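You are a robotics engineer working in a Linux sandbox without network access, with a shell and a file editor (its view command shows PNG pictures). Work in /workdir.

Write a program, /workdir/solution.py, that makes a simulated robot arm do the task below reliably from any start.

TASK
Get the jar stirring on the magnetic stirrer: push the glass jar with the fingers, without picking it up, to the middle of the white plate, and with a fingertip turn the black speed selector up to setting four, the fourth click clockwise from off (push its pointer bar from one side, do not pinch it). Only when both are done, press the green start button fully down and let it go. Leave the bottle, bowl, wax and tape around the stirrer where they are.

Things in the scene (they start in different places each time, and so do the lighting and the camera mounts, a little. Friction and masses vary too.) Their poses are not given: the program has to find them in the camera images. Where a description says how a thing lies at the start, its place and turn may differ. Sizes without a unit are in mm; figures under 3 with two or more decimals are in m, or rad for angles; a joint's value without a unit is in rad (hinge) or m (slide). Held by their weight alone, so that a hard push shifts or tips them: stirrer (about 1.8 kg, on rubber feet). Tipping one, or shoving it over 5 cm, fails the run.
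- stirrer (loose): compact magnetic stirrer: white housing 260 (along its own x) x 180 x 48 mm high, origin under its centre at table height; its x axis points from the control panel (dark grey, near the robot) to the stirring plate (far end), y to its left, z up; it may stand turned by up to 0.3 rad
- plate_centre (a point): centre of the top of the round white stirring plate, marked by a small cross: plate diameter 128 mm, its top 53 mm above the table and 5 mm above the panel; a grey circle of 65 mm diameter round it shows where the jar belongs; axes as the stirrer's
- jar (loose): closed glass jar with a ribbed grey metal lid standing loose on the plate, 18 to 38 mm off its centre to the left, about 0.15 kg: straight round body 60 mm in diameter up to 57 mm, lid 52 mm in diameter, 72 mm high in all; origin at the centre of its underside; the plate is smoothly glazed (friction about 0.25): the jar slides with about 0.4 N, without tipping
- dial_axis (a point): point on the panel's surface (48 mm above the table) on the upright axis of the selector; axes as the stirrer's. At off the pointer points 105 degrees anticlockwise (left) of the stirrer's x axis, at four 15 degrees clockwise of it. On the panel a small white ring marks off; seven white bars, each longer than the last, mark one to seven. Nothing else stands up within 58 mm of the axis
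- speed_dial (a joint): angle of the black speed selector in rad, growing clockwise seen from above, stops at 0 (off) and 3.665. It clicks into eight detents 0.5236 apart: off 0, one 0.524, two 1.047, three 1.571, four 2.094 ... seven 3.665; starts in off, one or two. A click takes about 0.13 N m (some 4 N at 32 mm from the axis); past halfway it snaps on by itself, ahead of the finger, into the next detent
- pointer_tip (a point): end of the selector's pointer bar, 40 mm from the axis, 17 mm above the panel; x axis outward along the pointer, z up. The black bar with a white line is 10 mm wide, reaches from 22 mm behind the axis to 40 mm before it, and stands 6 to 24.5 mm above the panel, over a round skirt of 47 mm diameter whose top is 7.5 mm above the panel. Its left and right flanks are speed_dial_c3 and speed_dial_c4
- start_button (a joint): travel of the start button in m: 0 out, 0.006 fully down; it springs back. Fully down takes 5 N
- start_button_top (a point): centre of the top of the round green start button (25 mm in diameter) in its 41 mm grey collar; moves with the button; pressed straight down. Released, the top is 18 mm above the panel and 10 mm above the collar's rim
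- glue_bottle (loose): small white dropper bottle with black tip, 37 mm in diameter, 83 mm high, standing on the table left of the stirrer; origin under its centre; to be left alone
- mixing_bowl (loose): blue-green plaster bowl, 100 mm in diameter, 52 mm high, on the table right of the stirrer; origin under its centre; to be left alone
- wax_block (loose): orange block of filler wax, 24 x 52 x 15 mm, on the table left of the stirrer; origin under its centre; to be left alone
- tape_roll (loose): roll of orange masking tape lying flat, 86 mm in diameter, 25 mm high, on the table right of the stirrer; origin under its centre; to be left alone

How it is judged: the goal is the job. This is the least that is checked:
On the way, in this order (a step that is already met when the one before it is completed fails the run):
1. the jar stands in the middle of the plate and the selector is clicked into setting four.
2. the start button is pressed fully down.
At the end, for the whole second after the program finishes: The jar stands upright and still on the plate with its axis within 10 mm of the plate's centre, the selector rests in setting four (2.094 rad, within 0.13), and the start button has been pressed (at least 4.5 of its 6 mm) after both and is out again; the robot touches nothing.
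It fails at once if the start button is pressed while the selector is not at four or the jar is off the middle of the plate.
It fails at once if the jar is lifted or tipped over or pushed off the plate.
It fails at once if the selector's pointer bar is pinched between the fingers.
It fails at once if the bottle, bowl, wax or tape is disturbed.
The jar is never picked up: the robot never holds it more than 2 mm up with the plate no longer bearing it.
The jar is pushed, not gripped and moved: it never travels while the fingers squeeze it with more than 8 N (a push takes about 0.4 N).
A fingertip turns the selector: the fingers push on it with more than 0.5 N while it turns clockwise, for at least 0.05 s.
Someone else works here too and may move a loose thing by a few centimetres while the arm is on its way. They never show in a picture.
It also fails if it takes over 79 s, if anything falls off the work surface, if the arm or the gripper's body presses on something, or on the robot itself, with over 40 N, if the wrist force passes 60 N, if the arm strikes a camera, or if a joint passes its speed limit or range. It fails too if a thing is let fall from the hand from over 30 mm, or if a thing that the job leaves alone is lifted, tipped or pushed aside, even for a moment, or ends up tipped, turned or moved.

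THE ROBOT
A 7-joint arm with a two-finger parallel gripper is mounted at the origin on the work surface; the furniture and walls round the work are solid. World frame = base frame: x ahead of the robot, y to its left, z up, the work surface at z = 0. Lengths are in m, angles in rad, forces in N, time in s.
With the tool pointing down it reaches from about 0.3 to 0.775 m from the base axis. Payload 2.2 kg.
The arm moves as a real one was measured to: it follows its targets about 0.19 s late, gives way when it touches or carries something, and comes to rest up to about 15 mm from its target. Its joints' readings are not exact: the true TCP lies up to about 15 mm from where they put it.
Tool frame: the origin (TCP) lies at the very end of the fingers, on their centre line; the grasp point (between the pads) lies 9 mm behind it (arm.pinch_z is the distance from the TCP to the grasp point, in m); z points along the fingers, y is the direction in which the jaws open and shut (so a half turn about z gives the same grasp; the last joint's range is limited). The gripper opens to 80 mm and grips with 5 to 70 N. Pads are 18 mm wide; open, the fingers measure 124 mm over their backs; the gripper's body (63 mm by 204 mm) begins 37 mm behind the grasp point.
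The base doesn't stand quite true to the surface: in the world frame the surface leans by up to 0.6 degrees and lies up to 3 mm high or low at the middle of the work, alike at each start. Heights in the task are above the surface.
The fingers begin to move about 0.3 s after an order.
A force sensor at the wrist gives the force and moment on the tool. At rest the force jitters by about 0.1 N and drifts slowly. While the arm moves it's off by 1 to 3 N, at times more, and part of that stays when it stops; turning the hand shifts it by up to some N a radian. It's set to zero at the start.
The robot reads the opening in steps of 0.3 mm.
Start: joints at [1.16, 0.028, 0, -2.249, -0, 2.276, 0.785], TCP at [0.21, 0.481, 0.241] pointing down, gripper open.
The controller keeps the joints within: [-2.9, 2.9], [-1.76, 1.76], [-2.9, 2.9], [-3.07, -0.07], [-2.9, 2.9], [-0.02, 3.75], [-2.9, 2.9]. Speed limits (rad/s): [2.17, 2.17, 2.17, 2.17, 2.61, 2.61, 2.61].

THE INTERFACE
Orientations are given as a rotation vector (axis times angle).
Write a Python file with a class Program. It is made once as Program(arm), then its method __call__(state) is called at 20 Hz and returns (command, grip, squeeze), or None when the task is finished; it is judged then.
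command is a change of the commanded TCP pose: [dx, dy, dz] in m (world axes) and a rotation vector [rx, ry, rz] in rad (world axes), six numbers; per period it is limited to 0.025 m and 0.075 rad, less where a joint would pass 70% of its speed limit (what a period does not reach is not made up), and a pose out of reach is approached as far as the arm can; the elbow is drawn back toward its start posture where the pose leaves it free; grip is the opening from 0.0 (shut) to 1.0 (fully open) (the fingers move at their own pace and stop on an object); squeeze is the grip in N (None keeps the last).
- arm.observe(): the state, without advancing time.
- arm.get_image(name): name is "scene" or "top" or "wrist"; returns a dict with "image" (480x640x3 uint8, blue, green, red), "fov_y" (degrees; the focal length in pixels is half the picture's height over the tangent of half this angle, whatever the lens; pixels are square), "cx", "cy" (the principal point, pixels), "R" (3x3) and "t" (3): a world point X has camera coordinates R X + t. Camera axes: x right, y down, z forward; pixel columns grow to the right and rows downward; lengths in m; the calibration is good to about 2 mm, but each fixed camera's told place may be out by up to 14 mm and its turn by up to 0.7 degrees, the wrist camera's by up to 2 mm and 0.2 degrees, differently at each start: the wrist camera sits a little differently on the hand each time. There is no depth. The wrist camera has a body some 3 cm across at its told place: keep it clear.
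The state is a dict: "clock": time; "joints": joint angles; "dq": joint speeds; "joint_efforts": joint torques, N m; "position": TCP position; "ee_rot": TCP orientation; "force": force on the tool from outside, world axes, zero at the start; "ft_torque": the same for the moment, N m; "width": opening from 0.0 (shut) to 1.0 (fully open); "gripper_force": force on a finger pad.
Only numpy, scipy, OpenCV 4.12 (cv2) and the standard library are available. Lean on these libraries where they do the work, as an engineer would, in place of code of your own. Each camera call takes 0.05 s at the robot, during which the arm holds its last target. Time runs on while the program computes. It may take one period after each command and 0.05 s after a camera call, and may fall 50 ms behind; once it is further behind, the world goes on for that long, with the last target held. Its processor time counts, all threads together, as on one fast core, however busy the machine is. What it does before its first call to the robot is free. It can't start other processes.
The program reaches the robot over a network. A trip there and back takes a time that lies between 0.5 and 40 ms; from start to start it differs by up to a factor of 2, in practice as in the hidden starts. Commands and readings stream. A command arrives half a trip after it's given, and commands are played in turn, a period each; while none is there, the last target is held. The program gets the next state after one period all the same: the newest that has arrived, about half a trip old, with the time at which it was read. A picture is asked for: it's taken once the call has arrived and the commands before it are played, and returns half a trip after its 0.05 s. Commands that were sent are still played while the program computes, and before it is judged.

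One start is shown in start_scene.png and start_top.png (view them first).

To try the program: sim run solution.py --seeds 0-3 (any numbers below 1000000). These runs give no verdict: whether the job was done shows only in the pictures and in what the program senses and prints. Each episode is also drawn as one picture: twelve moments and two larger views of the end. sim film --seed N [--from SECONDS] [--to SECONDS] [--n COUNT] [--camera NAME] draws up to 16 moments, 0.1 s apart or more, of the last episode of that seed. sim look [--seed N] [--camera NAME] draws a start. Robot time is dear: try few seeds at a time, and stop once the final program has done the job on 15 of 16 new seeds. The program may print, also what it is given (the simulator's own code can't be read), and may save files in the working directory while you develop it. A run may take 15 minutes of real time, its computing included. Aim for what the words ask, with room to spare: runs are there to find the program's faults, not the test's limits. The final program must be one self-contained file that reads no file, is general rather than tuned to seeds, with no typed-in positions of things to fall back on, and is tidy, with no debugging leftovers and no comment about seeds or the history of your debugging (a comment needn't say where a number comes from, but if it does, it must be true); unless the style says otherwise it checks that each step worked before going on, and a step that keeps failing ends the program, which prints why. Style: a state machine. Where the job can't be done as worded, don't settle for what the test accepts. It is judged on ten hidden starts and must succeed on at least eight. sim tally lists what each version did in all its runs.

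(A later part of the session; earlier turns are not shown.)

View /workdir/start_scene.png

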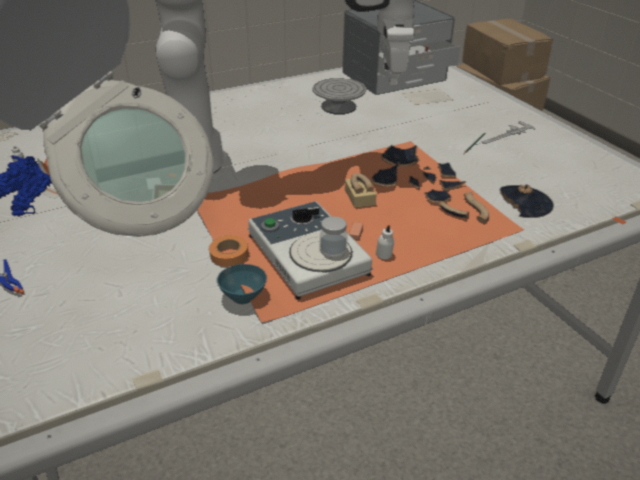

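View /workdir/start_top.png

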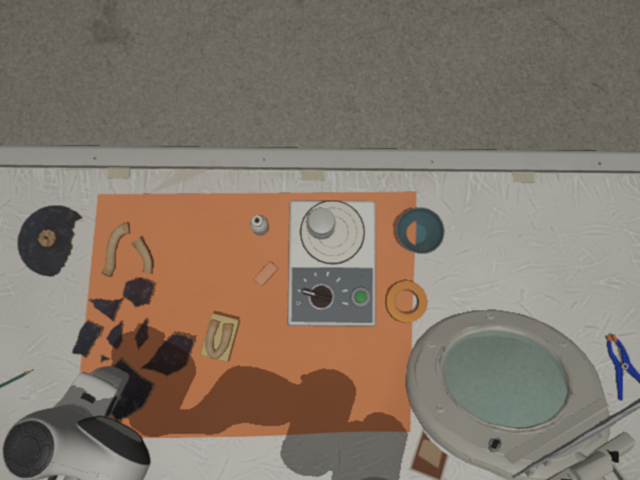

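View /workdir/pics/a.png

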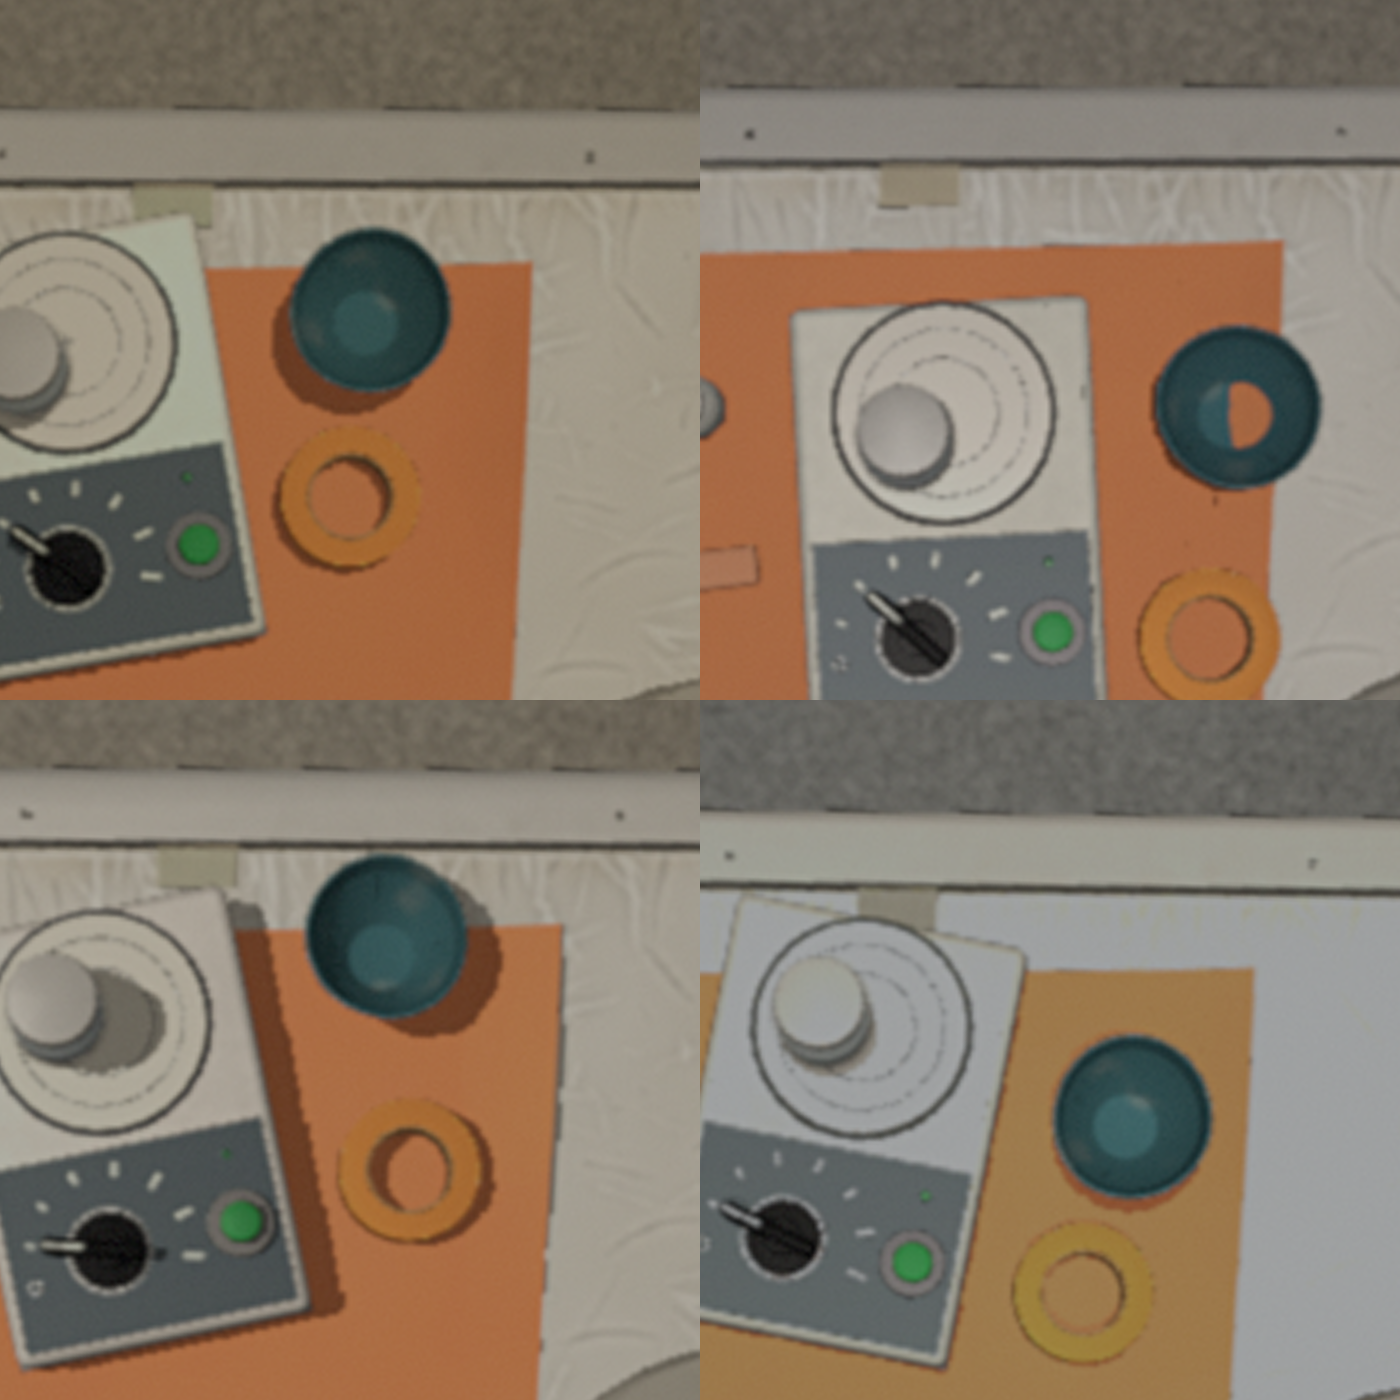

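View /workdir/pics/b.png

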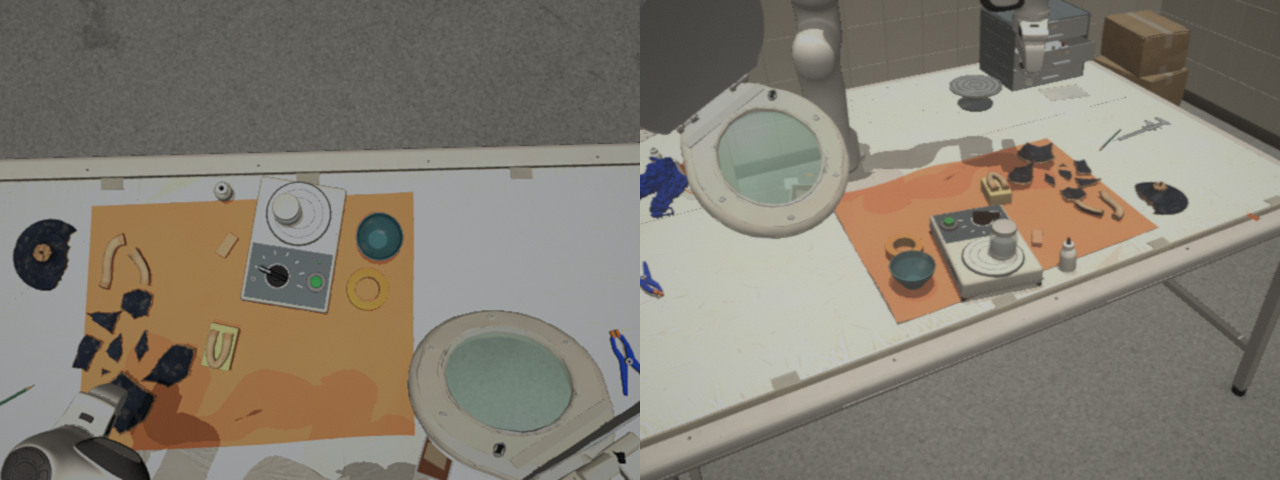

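```bash
cd /workdir; cat > dev/common.py <<'E'
import numpy as np, cv2, pickle, time
from scipy.spatial.transform import Rotation as Ro
def Kof(c):
    f=240/np.tan(np.radians(c['fov_y'])/2); return np.array([[f,0,c['cx']],[0,f,c['cy']],[0,0,1]])
def rectify(c,img,cx,cy,z,half,res,yaw=0):
    n=int(2*half/res)+1
    cs,sn=np.cos(yaw),np.sin(yaw)
    A=np.array([[res*cs,-res*sn,cx-half*cs+half*sn],[res*sn,res*cs,cy-half*sn-half*cs],[0,0,z]])
    M=c['R']@A; M[:,2]+=c['t']
    return cv2.warpPerspective(img,Kof(c)@M,(n,n),flags=cv2.INTER_LINEAR|cv2.WARP_INVERSE_MAP)
def templ(yaw,res):
    n=int(.16/res); g=np.arange(-n,n+1)*res; X,Y=np.meshgrid(g,g)
    x=np.cos(yaw)*X+np.sin(yaw)*Y; y=-np.sin(yaw)*X+np.cos(yaw)*Y
    m=(abs(x)<.129)&(abs(y)<.089); t=np.ones_like(x)
    t[(x>-.123)&(x<-.01)&(abs(y)<.083)]=.4
    t[np.hypot(x+.07,y-.022)<.023]=0
    t[abs(np.hypot(x-.062,y)-.066)<.002]=.3
    t=(t-t[m].mean())*m
    return (t/np.linalg.norm(t)).astype('f4'),m.astype('f4')
def coarse(c):
    res=.004;half=.36
    g=rectify(c,cv2.GaussianBlur(c['image'][:,:,0],(0,0),.8),.53,.1,.05,half,res).astype('f4')
    best=(-1,)
    for yaw in np.arange(-.4,.41,.05):
        t,m=templ(yaw,res)
        s=cv2.matchTemplate(g,t,cv2.TM_CCORR); a=cv2.matchTemplate(g,m,cv2.TM_CCORR); b=cv2.matchTemplate(g*g,m,cv2.TM_CCORR)
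        s/=np.sqrt(np.maximum(b-a*a/m.sum(),m.sum()*25))
        _,v,_,l=cv2.minMaxLoc(s)
        if v>best[0]: best=(v,.53-half+(l[0]+t.shape[0]//2)*res,.1-half+(l[1]+t.shape[0]//2)*res,yaw)
    return best
def down(psi):
    return Ro.from_euler('z',psi)*Ro.from_rotvec([np.pi,0,0])
E
cat > dev/v2.py <<'E'
import sys;sys.path.insert(0,'dev')
from common import *; import glob
for f in sorted(glob.glob('data/p0_*')):
    d=pickle.load(open(f,'rb')); t=time.time(); print(coarse(d['top']),time.time()-t)
def tri(a,b):
    X=cv2.triangulatePoints(Kof(d['top'])@np.c_[d['top']['R'],d['top']['t']],Kof(d['scene'])@np.c_[d['scene']['R'],d['scene']['t']],np.array(a,float)[:,None],np.array(b,float)[:,None]);return (X[:3]/X[3]).ravel()
print(tri((507,380),(128,157)),tri((499,449),(132,95)))
E
python3 dev/v2.py
(cat dev/common.py; cat <<'E'
class Program:
    def __init__(s, arm):
        s.arm=arm; s.g=s.run(); s.log=[]; s.pics=[]; s.grip=1.; s.p=None
    def __call__(s, st):
        s.st=st
        if s.p is None: s.p=st['position'].copy(); s.R=Ro.from_rotvec(st['ee_rot'])
        try: c=next(s.g)
        except StopIteration:
            pickle.dump((s.log,s.pics),open('/workdir/data/p1_%d.pkl'%(int(time.time()*1000)%10**8),'wb')); return None
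        s.p=s.p+c[:3]; s.R=Ro.from_rotvec(c[3:])*s.R
        s.log.append((dict(st),s.p.copy(),s.R.as_rotvec()))
        return c,s.grip,10
    def move(s,p,psi,T,wait=.7):
        p0=s.p.copy(); w=(down(psi)*s.R.inv()).as_rotvec(); n=int(T*20); u0=0
        for i in range(1,n+1):
            u=(1-np.cos(np.pi*i/n))/2
            yield np.r_[p-p0,w]*(u-u0); u0=u
        for i in range(int(wait*20)): yield np.zeros(6)
    def snap(s,n,cams=('wrist',)):
        for c in cams: s.pics.append((n,c,s.arm.get_image(c),dict(s.st)))
        print(n,s.st['clock'],np.round((s.st['position']-s.p)*1e3,1),np.round((Ro.from_rotvec(s.st['ee_rot'])*s.R.inv()).as_rotvec(),4),s.st['force'].round(2),s.st['joints'].round(2))
    def run(s):
        s.snap('start',('top','wrist'))
        v,x,y,yaw=coarse(s.pics[0][2]); print(v,x,y,yaw)
        W=lambda a,b,z: np.array([x+np.cos(yaw)*a-np.sin(yaw)*b,y+np.sin(yaw)*a+np.cos(yaw)*b,z])
        yield from s.move(W(.04,0,.25),np.pi+yaw,3); s.snap('over',('wrist','top','scene'))
        s.grip=0
        yield from s.move(W(.11,0,.19),np.pi+yaw,1); s.snap('jar')
        yield from s.move(W(-.05,.02,.19),np.pi+yaw,1.5); s.snap('panel')
        yield from s.move(W(-.08,.04,.11),np.pi+yaw,1); s.snap('dial',('wrist','scene'))
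        yield from s.move(W(-.07,-.058,.11),np.pi+yaw,1); s.snap('button')
        yield from s.move(W(-.07,-.058,.17),np.pi+yaw,.7,0)
        s.grip=.35
        yield from s.move(W(.06,.08,.16),np.pi/2+yaw,2.2); s.snap('push',('wrist','scene'))
        yield from s.move(W(.06,.04,.16),np.pi/2+yaw,2.5); s.snap('push2')
E
) > dev/probe1.py; sim run dev/probe1.py --seeds 3-4
```

```text
(0.8401982188224792, 0.534, 0.2, np.float64(0.1499999999999998)) 0.024601221084594727
(0.8393102884292603, 0.49000000000000005, 0.09999999999999998, np.float64(0.04999999999999988)) 0.018948793411254883
(0.7793763875961304, 0.546, 0.18, np.float64(0.19999999999999984)) 0.018854379653930664
(0.8075257539749146, 0.542, 0.16399999999999998, np.float64(-0.20000000000000007)) 0.019148588180541992
[ 0.26729067 -0.20992934  0.21931179] [ 0.17242768 -0.16207815  0.31435347]
seed 3: ran (20.22 s)
  peaks (forces smoothed over 0.04 s; joint_speed as a share of its limit): {'wrist_N': 0.82, 'joint_speed': 0.6}
  printed:
    start 0.0 [0. 0. 0.] [0. 0. 0.] [0. 0. 0.] [ 1.16  0.03 -0.   -2.25  0.    2.28  0.79]
    0.8393102884292603 0.49000000000000005 0.09999999999999998 0.04999999999999988
    over 3.8583 [-1.2 -1.3 -0.8] [-0.0068 -0.0221 -0.0064] [-0.98 -0.15 -0.29] [ 0.5   0.05 -0.31 -2.21  0.    2.27 -2.21]
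    jar 5.8167 [-5.  -1.8  0.6] [-0.0097  0.0079 -0.0056] [-0.04 -0.29 -0.08] [ 0.33  0.32 -0.16 -1.99  0.06  2.3  -2.27]
    panel 8.1 [ 3.3 -0.1 -2.3] [0.0085 0.0221 0.0076] [-0.26 -0.24 -0.28] [ 0.31 -0.05 -0.06 -2.5   0.02  2.43 -2.17]
    dial 9.8833 [ 0.5 -3.6  0.7] [0.0025 0.0147 0.0069] [-0.57 -0.39  0.04] [ 0.32  0.07 -0.01 -2.63  0.02  2.68 -2.12]
    button 11.7583 [ 1.7  0.6 -1.3] [-0.0006  0.0158 -0.0119] [-0.67 -0.18 -0.56] [ 0.18  0.07 -0.09 -2.63  0.02  2.69 -2.31]
    push 15.4417 [-0.5 -1.5  0.5] [ 0.0121 -0.0182  0.0133] [-0.43 -0.4  -0.34] [ 0.32  0.28 -0.   -2.14  0.01  2.45 -0.54]
    push2 18.8167 [ 5.7  3.3 -1.2] [ 0.0048 -0.0152 -0.0117] [ 0.09 -0.24 -0.24] [ 0.28  0.28 -0.02 -2.15  0.01  2.45 -0.57]
seed 4: ran (20.22 s)
  peaks (forces smoothed over 0.04 s; joint_speed as a share of its limit): {'wrist_N': 0.82, 'joint_speed': 0.55}
  printed:
    start 0.0 [0. 0. 0.] [0. 0. 0.] [0. 0. 0.] [ 1.16  0.03 -0.   -2.25  0.    2.28  0.79]
    0.8075257539749146 0.542 0.16399999999999998 -0.20000000000000007
    over 3.8583 [-1.3 -1.  -0.6] [-0.0024 -0.0214 -0.008 ] [1.35 0.14 0.06] [ 0.46  0.22 -0.21 -1.98  0.05  2.21 -1.92]
    jar 5.8083 [-4.7 -2.   1. ] [-0.0105  0.0024 -0.0061] [1.28 0.11 0.01] [ 0.31  0.48 -0.11 -1.75  0.05  2.21 -1.97]
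    panel 8.1 [ 3.9  0.  -2.3] [0.0076 0.0206 0.0073] [ 1.34  0.16 -0.21] [ 0.38  0.15 -0.01 -2.24  0.02  2.37 -1.82]
    dial 9.8833 [ 0.3 -2.6  0.8] [0.0044 0.0159 0.0062] [ 1.12 -0.12  0.4 ] [ 0.42  0.27  0.01 -2.32  0.02  2.58 -1.75]
    button 11.7583 [ 3.6  0.3 -3.6] [-0.0054  0.0157 -0.0123] [0.99 0.22 0.18] [ 0.3   0.2  -0.04 -2.45  0.02  2.63 -1.9 ]
    push 15.4417 [-0.2 -3.6  1. ] [-0.0022 -0.0215  0.0171] [ 0.27 -0.2   0.09] [ 0.44  0.5  -0.1  -1.8   0.05  2.32 -0.28]
    push2 18.8083 [ 6.   2.3 -3.2] [ 0.0028  0.001  -0.0133] [ 0.52 -0.33  0.06] [ 0.35  0.48 -0.05 -1.84  0.03  2.32 -0.29]
seed 3 drawn, picture: /workdir/pics/film_6_3.png
seed 4 drawn, picture: /workdir/pics/film_6_4.png
2 run
```

```bash
cd /workdir; cat > dev/v3.py <<'E'
import sys;sys.path.insert(0,'dev')
from common import *; import glob
for k,f in enumerate(sorted(glob.glob('data/p1_*'))):
    log,pics=pickle.load(open(f,'rb'))
    ims=[p[2]['image'] for p in pics if p[0]!='start' and (p[1]=='wrist' or (p[1]=='scene' and p[0]!='over'))]
    cv2.imwrite('pics/w%d.png'%k,np.vstack([np.hstack(ims[i:i+3]) for i in (0,3,6)]))
E
python3 dev/v3.py; python3 -c "import matplotlib; print(matplotlib.__version__)"
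```

View /workdir/pics/w0.png

View /workdir/pics/w1.png

```text
Traceback (most recent call last):
  File "<string>", line 1, in <module>
    import matplotlib; print(matplotlib.__version__)
    ^^^^^^^^^^^^^^^^^
ModuleNotFoundError: No module named 'matplotlib'
```

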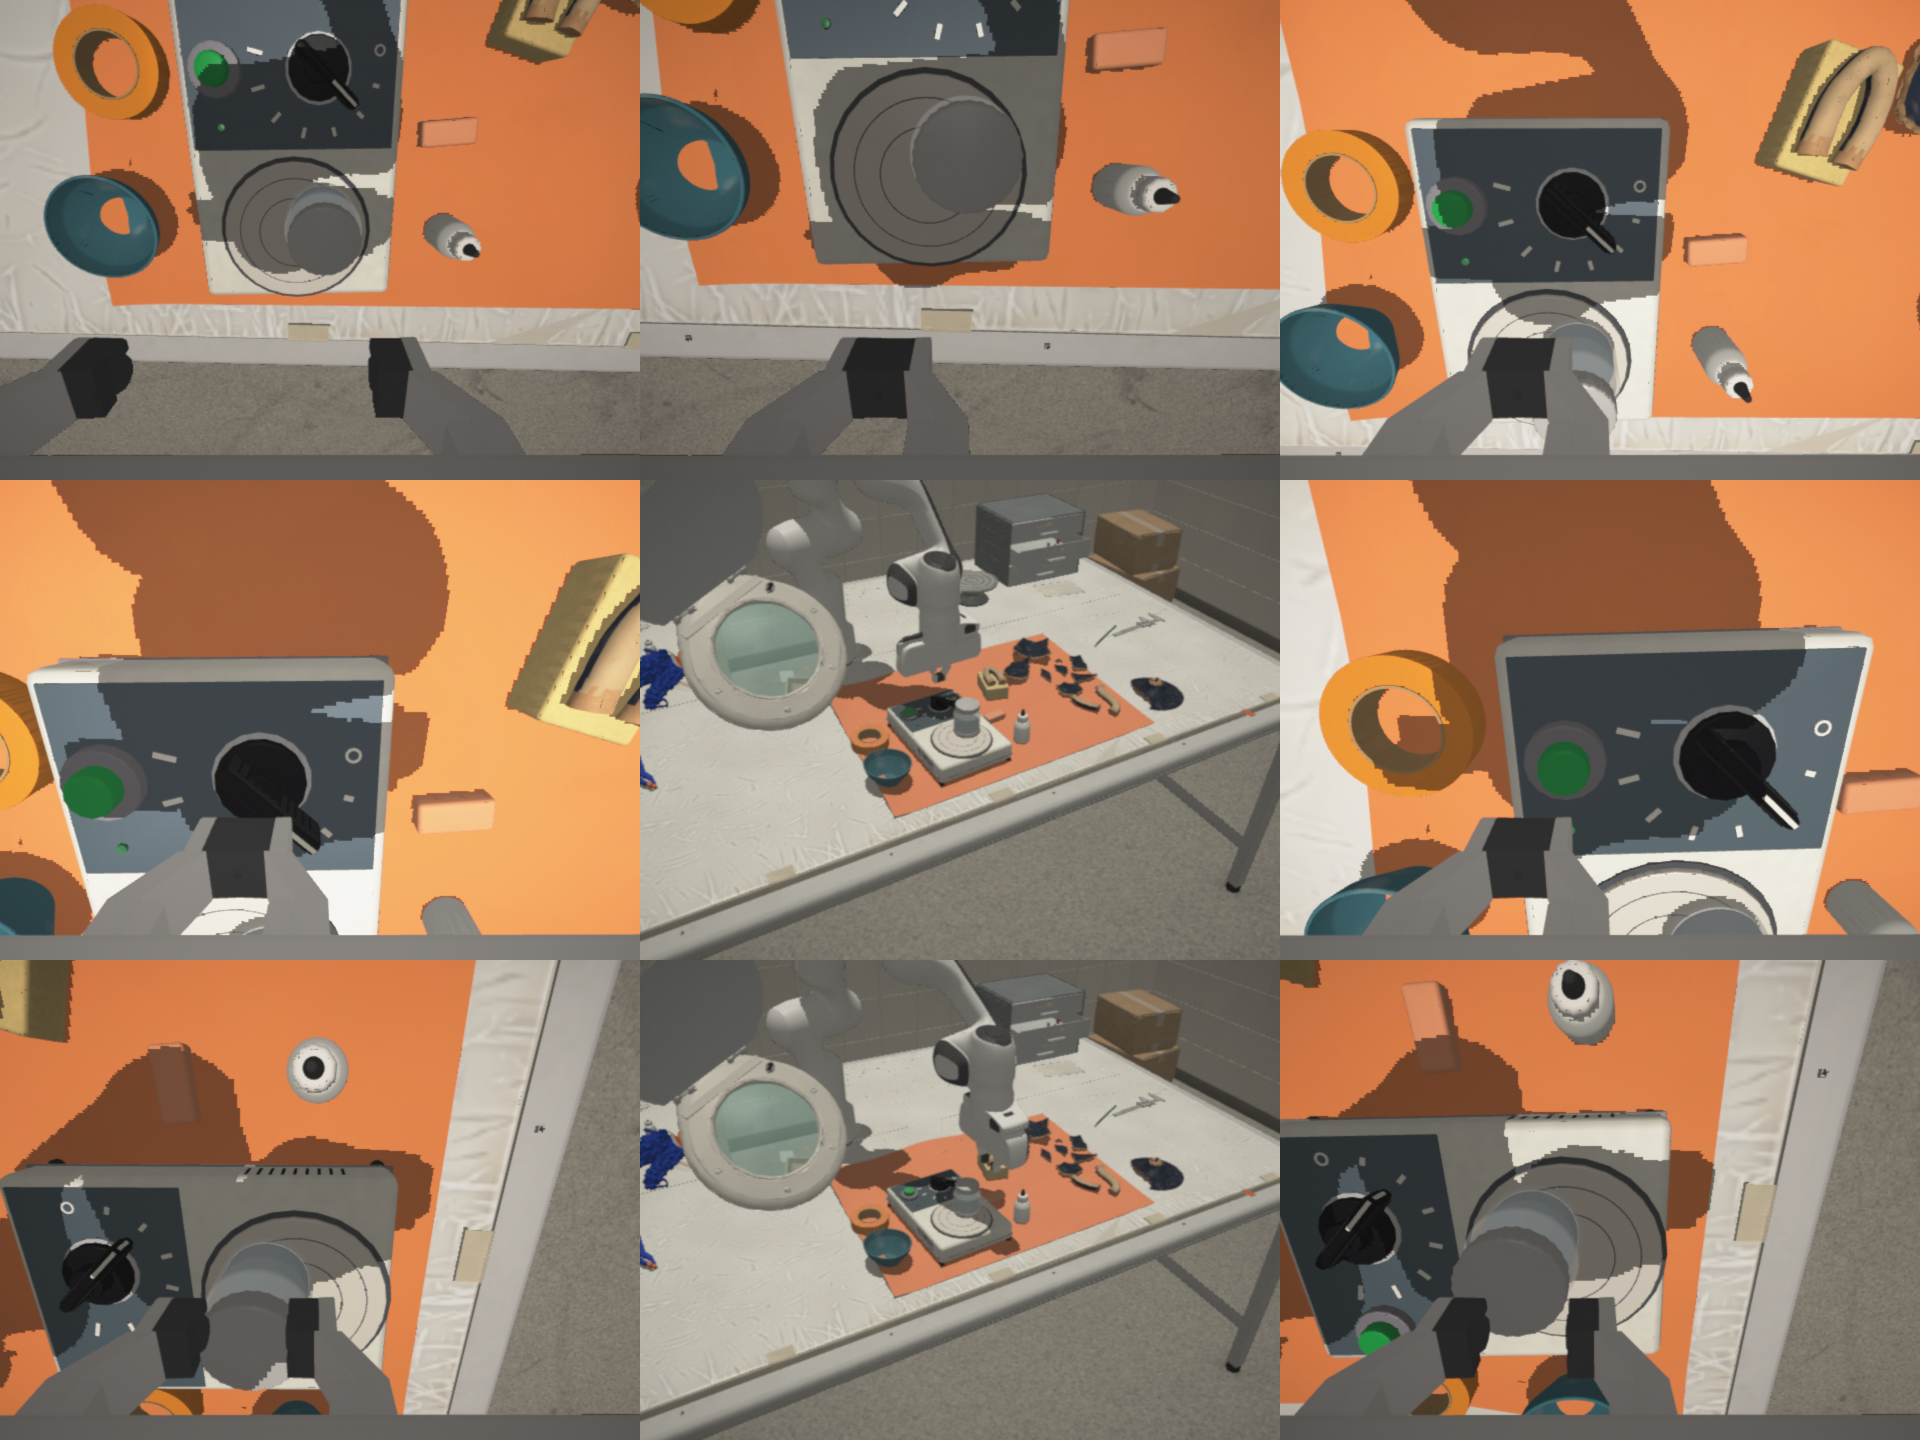

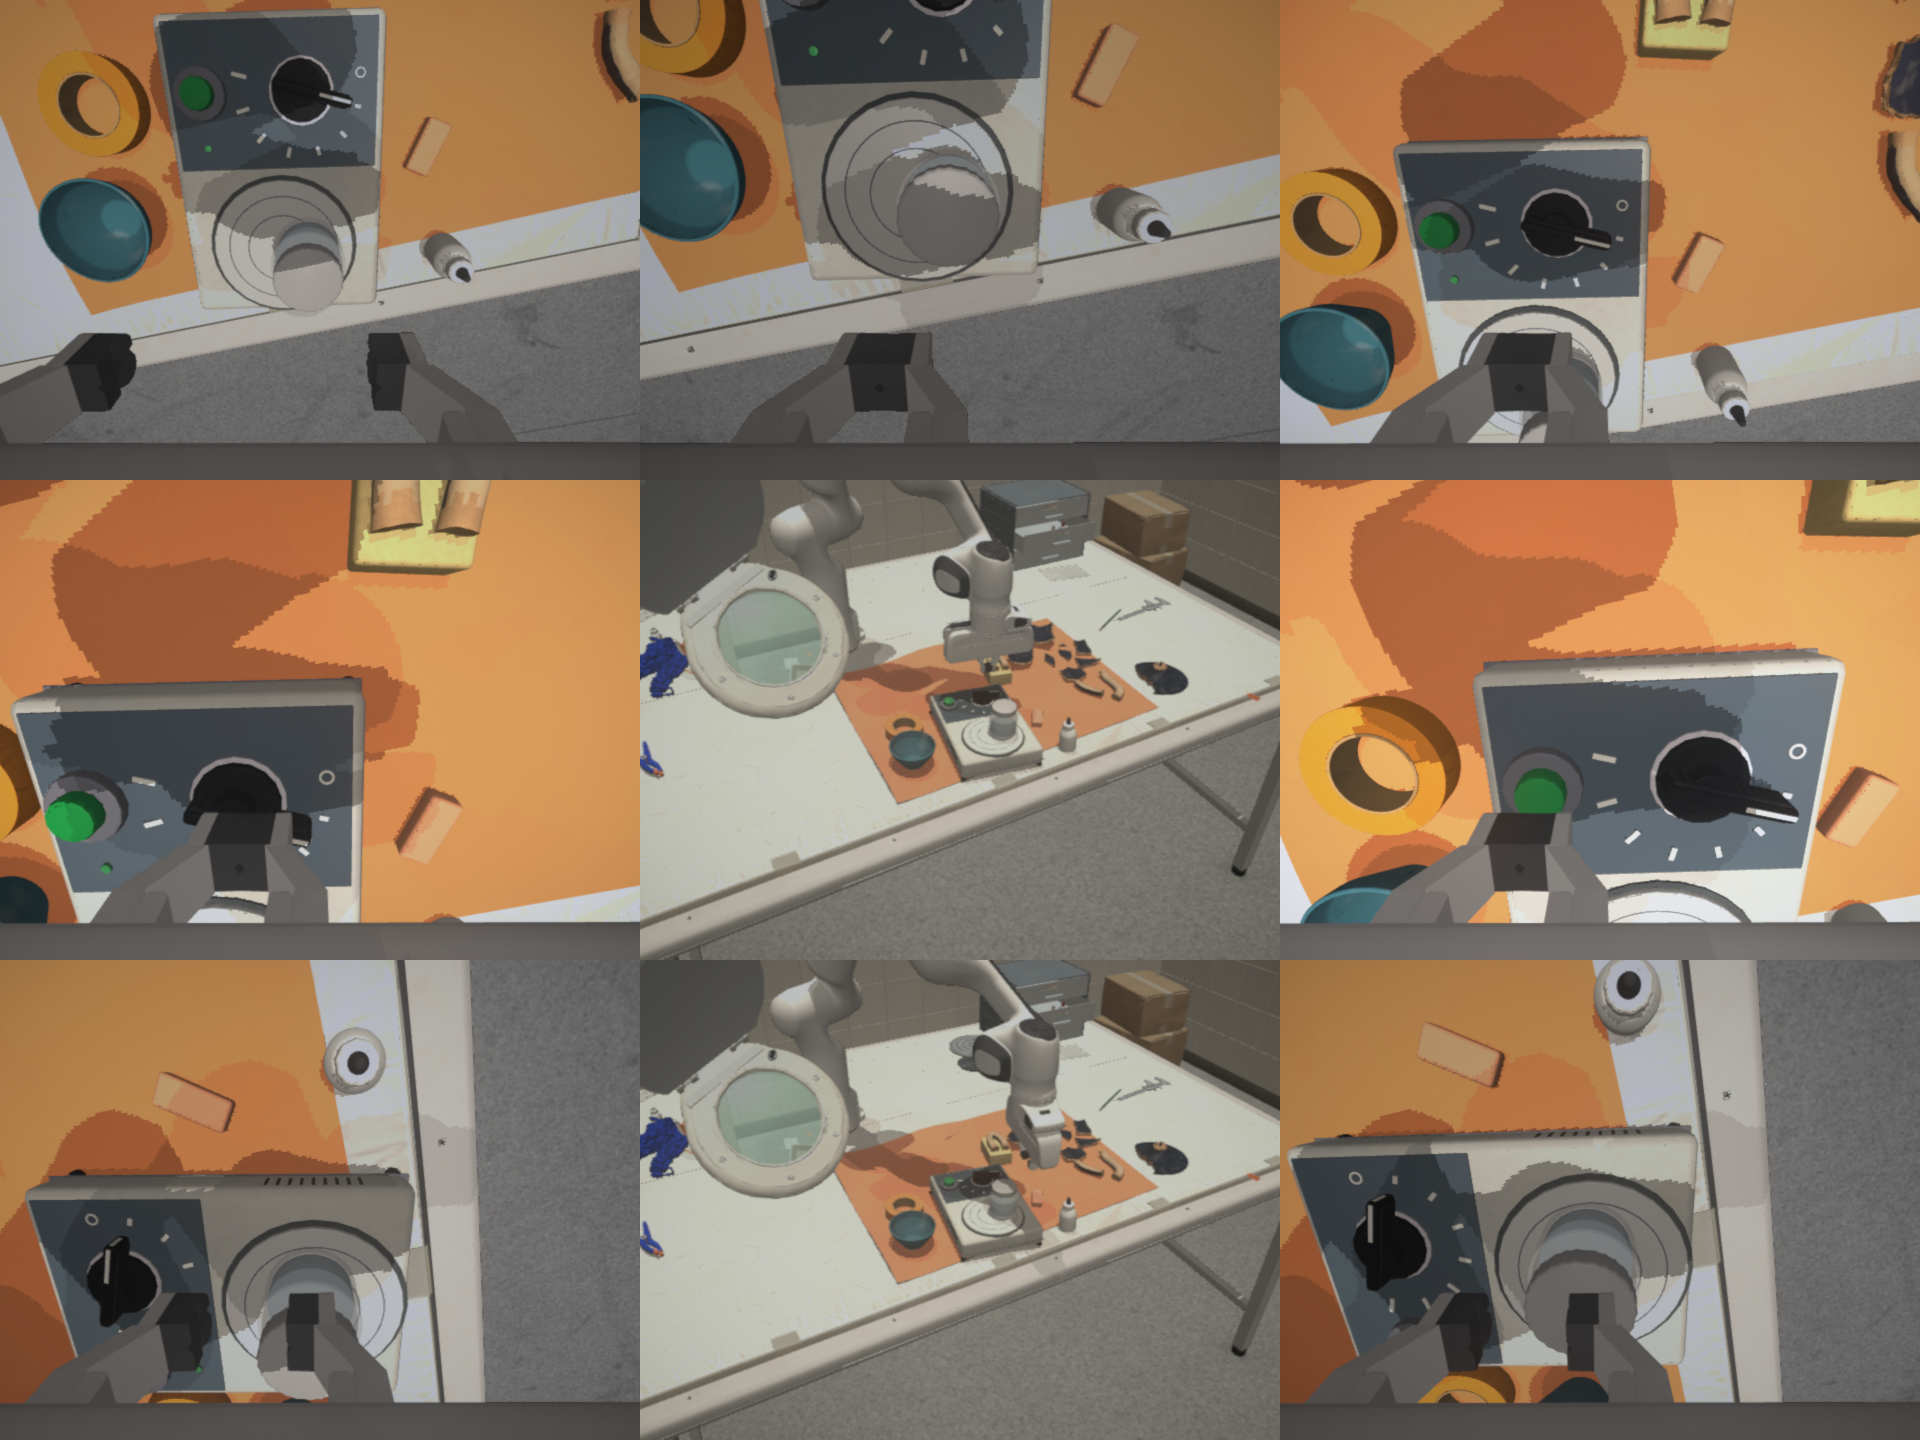

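```bash
cd /workdir; cat > dev/v4.py <<'E'
import sys;sys.path.insert(0,'dev')
from common import *; import glob
np.set_printoptions(suppress=True,linewidth=200)
fs=sorted(glob.glob('data/p1_*'))
log,pics=pickle.load(open(fs[0],'rb'))
for st,p,r in log[150::3]:
    print('%.2f'%st['clock'],(p*1e3).round(1),((st['position']-p)*1e3).round(1),((Ro.from_rotvec(st['ee_rot'])*Ro.from_rotvec(r).inv()).as_rotvec()*1e3).round(0),st['force'].round(1),round(st['width'],2))
g=lambda n,P:[p[2]['image'] for p in P if p[0]==n and p[1]=='wrist'][0]
_,pics2=pickle.load(open(fs[1],'rb'))
z=lambda im,y,x:cv2.resize(cv2.convertScaleAbs(im[y:y+260,x:x+320],alpha=1.7),None,fx=3,fy=3,interpolation=cv2.INTER_CUBIC)
cv2.imwrite('pics/a.png',np.vstack([np.hstack([z(g('jar',pics),30,140),z(g('button',pics),180,250)]),np.hstack([z(g('push2',pics2),180,150),z(g('button',pics2),220,100)])]))
E
python3 dev/v4.py
```

View /workdir/pics/a.png

```text
8.00 [439.1 117.5 190. ] [ 3.4 -0.4 -2.3] [ 9. 22.  7.] [-0.4 -0.1 -0.1] 0.01
8.23 [438.3 117.9 188. ] [ 4.  -0.2 -0.3] [ 8. 22.  8.] [-0.4 -0.2 -0.3] 0.01
8.38 [434.5 120.2 178.3] [ 7.6 -2.2  9.4] [ 8. 22.  8.] [-0.4 -0.5  0. ] 0.01
8.53 [428.4 123.9 162.4] [12.2 -5.1 23. ] [ 9. 18.  8.] [-0.  -0.4  0. ] 0.01
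8.68 [421.2 128.2 143.7] [14.1 -7.5 33.9] [10. 13.  8.] [-0.2 -0.2  0.6] 0.01
8.83 [414.5 132.1 126.5] [13.4 -8.7 36.3] [9. 9. 8.] [-0.9 -0.   0.4] 0.01
8.98 [409.8 134.9 114.4] [10.4 -8.5 29.7] [7. 8. 7.] [ 0.5 -0.8 -0.3] 0.01
9.13 [408.1 136.  110. ] [ 5.6 -6.6 16.8] [ 5. 10.  7.] [-0.5 -0.3 -1.1] 0.01
9.28 [408.1 136.  110. ] [ 1.5 -4.3  5.1] [ 3. 13.  7.] [-0.8 -0.2 -0.6] 0.01
9.43 [408.1 136.  110. ] [ 0.4 -3.6  0.9] [ 2. 15.  7.] [-0.7 -0.1 -0.5] 0.01
9.58 [408.1 136.  110. ] [ 0.5 -3.6  0.7] [ 2. 15.  7.] [-0.4 -0.2 -0.3] 0.01
9.73 [408.1 136.  110. ] [ 0.5 -3.6  0.7] [ 2. 15.  7.] [-0.5 -0.3 -0.2] 0.01
9.88 [408.2 135.4 110. ] [ 0.4 -3.   0.7] [ 3. 15.  7.] [-0.6 -0.4  0. ] 0.01
10.21 [409.5 126.7 110. ] [-0.9  5.7  0.7] [ 3. 15.  7.] [-0.6 -0.2 -0.2] 0.01
10.36 [412.2 109.4 110. ] [-3.5 22.8  0.7] [ 2. 15.  6.] [-0.7 -0.1 -0.2] 0.01
10.51 [415.5  87.3 110. ] [-5.3 39.   0.6] [ 2. 15. -4.] [-1.   0.8  0.2] 0.01
10.66 [418.9  65.2 110. ] [-4.9 43.6 -0.3] [  1.  15. -10.] [-0.8  0.3 -0.6] 0.01
10.81 [421.6  47.9 110. ] [-3.2 36.6 -1.1] [ -0.  16. -13.] [-0.7  0.2 -0.6] 0.01
10.96 [422.9  39.2 110. ] [-0.9 22.3 -1.3] [ -1.  16. -15.] [-0.7 -0.5 -0.2] 0.01
11.11 [423.   38.6 110. ] [ 1.   6.9 -1.3] [ -1.  16. -14.] [-0.5 -0.9 -0.2] 0.01
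11.26 [423.   38.6 110. ] [ 1.7  0.6 -1.3] [ -1.  16. -14.] [-0.5 -0.7 -0.3] 0.01
11.41 [423.   38.6 110. ] [ 1.7  0.2 -1.3] [ -1.  16. -13.] [-0.5 -0.  -0.3] 0.01
11.56 [423.   38.6 110. ] [ 1.7  0.2 -1.3] [ -1.  16. -13.] [-0.6 -0.3 -0.6] 0.01
11.71 [423.   38.6 110. ] [ 1.7  0.5 -1.3] [ -1.  16. -12.] [-0.7  0.2 -0.3] 0.01
11.94 [423.   38.6 116.5] [ 1.6  0.7 -7.9] [ -0.  16. -12.] [-0.9 -0.1 -0.4] 0.01
12.09 [423.   38.6 133.3] [  1.7   0.6 -24.6] [ -0.  16. -12.] [-0.6 -0.2 -0.7] 0.01
12.24 [423.   38.6 153. ] [  3.9   1.1 -39.8] [  2.   6. -12.] [-0.3 -0.3 -0.5] 0.01
12.39 [423.   38.6 167. ] [  4.9   1.8 -40.6] [  5.   0. -11.] [-0.5  0.3 -0.4] 0.01
12.54 [423.1  38.8 170. ] [  4.9   1.9 -24.2] [ 9. -2. -7.] [-0.2 -0.1  0.1] 0.01
12.69 [425.5  41.5 169.8] [ 2.6 -0.7 -8.2] [12. -9. 24.] [-0.8  0.   0.8] 0.01
12.84 [430.5  47.4 169.4] [-2.1 -6.5 -2.3] [ 12. -14.  86.] [-0.7 -0.1  0.4] 0.01
12.99 [438.   56.2 168.8] [ -9.6 -13.2  -1.5] [ 11. -15. 151.] [-0.5 -0.3 -0.6] 0.1
13.14 [447.6  67.5 168. ] [-17.  -18.5   0.8] [ 10. -20. 208.] [-0.7 -0.3 -0.4] 0.28
13.29 [458.9  80.8 167.1] [-22.  -23.1   3.2] [  8. -24. 254.] [-1.4 -0.9 -0.3] 0.35
13.44 [471.4  95.4 166.1] [-25.1 -27.4   4.6] [  6. -26. 288.] [-0.5 -0.2 -0.2] 0.35
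13.59 [484.5 110.7 165. ] [-26.7 -30.5   5.2] [  6. -27. 309.] [-0.6 -1.  -1.8] 0.35
13.74 [497.5 126.1 163.9] [-27.4 -31.1   5.5] [  8. -27. 317.] [-0.8 -0.9  0.3] 0.35
13.89 [510.  140.7 162.9] [-27.  -29.9   5.7] [ 10. -26. 311.] [-0.9 -0.9 -0.3] 0.35
14.04 [521.3 154.  162. ] [-25.4 -27.4   5.6] [ 12. -25. 292.] [-1.2  0.7  0.1] 0.35
14.19 [530.9 165.3 161.2] [-23.  -23.3   5.3] [ 14. -24. 260.] [-0.  -0.3 -0.5] 0.35
14.34 [538.4 174.1 160.6] [-19.5 -18.4   4.6] [ 15. -22. 217.] [ 0.1  0.1 -0.6] 0.35
14.49 [543.4 180.  160.2] [-14.9 -13.7   3.8] [ 14. -21. 165.] [ 0.1  0.5 -0.4] 0.35
14.64 [545.8 182.7 160. ] [-9.5 -8.5  2.8] [ 14. -20. 105.] [-0.4 -0.3 -0.4] 0.35
14.79 [545.9 182.9 160. ] [-4.4 -3.5  1.7] [ 13. -19.  49.] [-0.2  0.1 -0.4] 0.35
14.94 [545.9 182.9 160. ] [-1.6 -1.3  0.8] [ 12. -19.  24.] [-0.3  0.1 -0.3] 0.35
15.09 [545.9 182.9 160. ] [-0.7 -1.3  0.4] [ 12. -18.  16.] [-0.2 -0.3 -0.4] 0.35
15.24 [545.9 182.9 160. ] [-0.6 -1.5  0.5] [ 12. -18.  14.] [-0.5 -0.2  0. ] 0.35
15.39 [545.9 182.9 160. ] [-0.5 -1.5  0.5] [ 12. -18.  13.] [-0.3 -0.2 -0.1] 0.35
15.72 [545.9 182.5 160. ] [-0.6 -1.2  0.5] [ 12. -18.  13.] [-0.3 -0.4 -0.3] 0.35
15.87 [546.  181.5 160. ] [-0.6 -0.1  0.5] [ 12. -18.  13.] [-0.3 -0.1 -0.3] 0.35
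16.02 [546.1 179.8 160. ] [-0.7  1.5  0.5] [ 12. -18.  13.] [-0.4 -0.3 -0.3] 0.35
16.17 [546.2 177.5 160. ] [-0.6  3.1  0.5] [ 12. -18.  12.] [-0.2 -0.1 -0.2] 0.35
16.32 [546.3 174.7 160. ] [-0.3  4.6  0.5] [ 11. -18.  10.] [-0.3 -0.1 -0. ] 0.35
16.47 [546.5 171.4 160. ] [0.1 6.2 0.5] [ 10. -19.   7.] [-0.4 -0.  -0.1] 0.35
16.62 [546.7 167.9 160. ] [0.6 7.6 0.5] [  9. -19.   3.] [-0.4  0.1 -0.2] 0.35
16.77 [546.9 164.2 160. ] [1.1 8.8 0.5] [  9. -19.  -1.] [-0.4  0.  -0.2] 0.35
16.92 [547.1 160.4 160. ] [1.9 9.5 0.5] [  8. -19.  -7.] [-0.5  0.5 -0.1] 0.35
17.07 [547.2 156.8 160. ] [2.7 9.7 0.5] [  8. -19. -10.] [-0.2  0.3 -0.1] 0.35
17.22 [547.4 153.3 160. ] [3.6 9.6 0.4] [  7. -19. -11.] [0.1 0.2 0. ] 0.35
17.37 [547.6 150.2 160. ] [4.4 9.1 0.4] [  7. -19. -11.] [-0.2 -0.1 -0.1] 0.35
17.52 [547.7 147.5 160. ] [4.8 8.5 0.1] [  6. -18. -11.] [-0.1  0.2 -0.5] 0.35
17.67 [547.8 145.4 160. ] [ 5.1  7.6 -0.4] [  6. -17. -11.] [ 0.1 -0.3 -0.2] 0.35
17.82 [547.9 143.9 160. ] [ 5.3  6.6 -0.7] [  5. -16. -11.] [-0.1  0.2 -0.1] 0.35
17.97 [547.9 143.1 160. ] [ 5.4  5.5 -1. ] [  5. -16. -11.] [ 0.  -0.1 -0. ] 0.35
18.12 [547.9 142.9 160. ] [ 5.6  4.3 -1.2] [  5. -15. -11.] [-0.3 -0.2 -0.1] 0.35
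18.27 [547.9 142.9 160. ] [ 5.7  3.6 -1.2] [  5. -15. -11.] [ 0.1 -0.1 -0.1] 0.35
18.42 [547.9 142.9 160. ] [ 5.7  3.5 -1.3] [  5. -15. -11.] [ 0.  -0.2  0.1] 0.35
18.57 [547.9 142.9 160. ] [ 5.7  3.4 -1.3] [  5. -15. -11.] [ 0.2 -0.1  0.1] 0.35
18.72 [547.9 142.9 160. ] [ 5.7  3.4 -1.3] [  5. -15. -12.] [ 0.1 -0.2  0. ] 0.35
```

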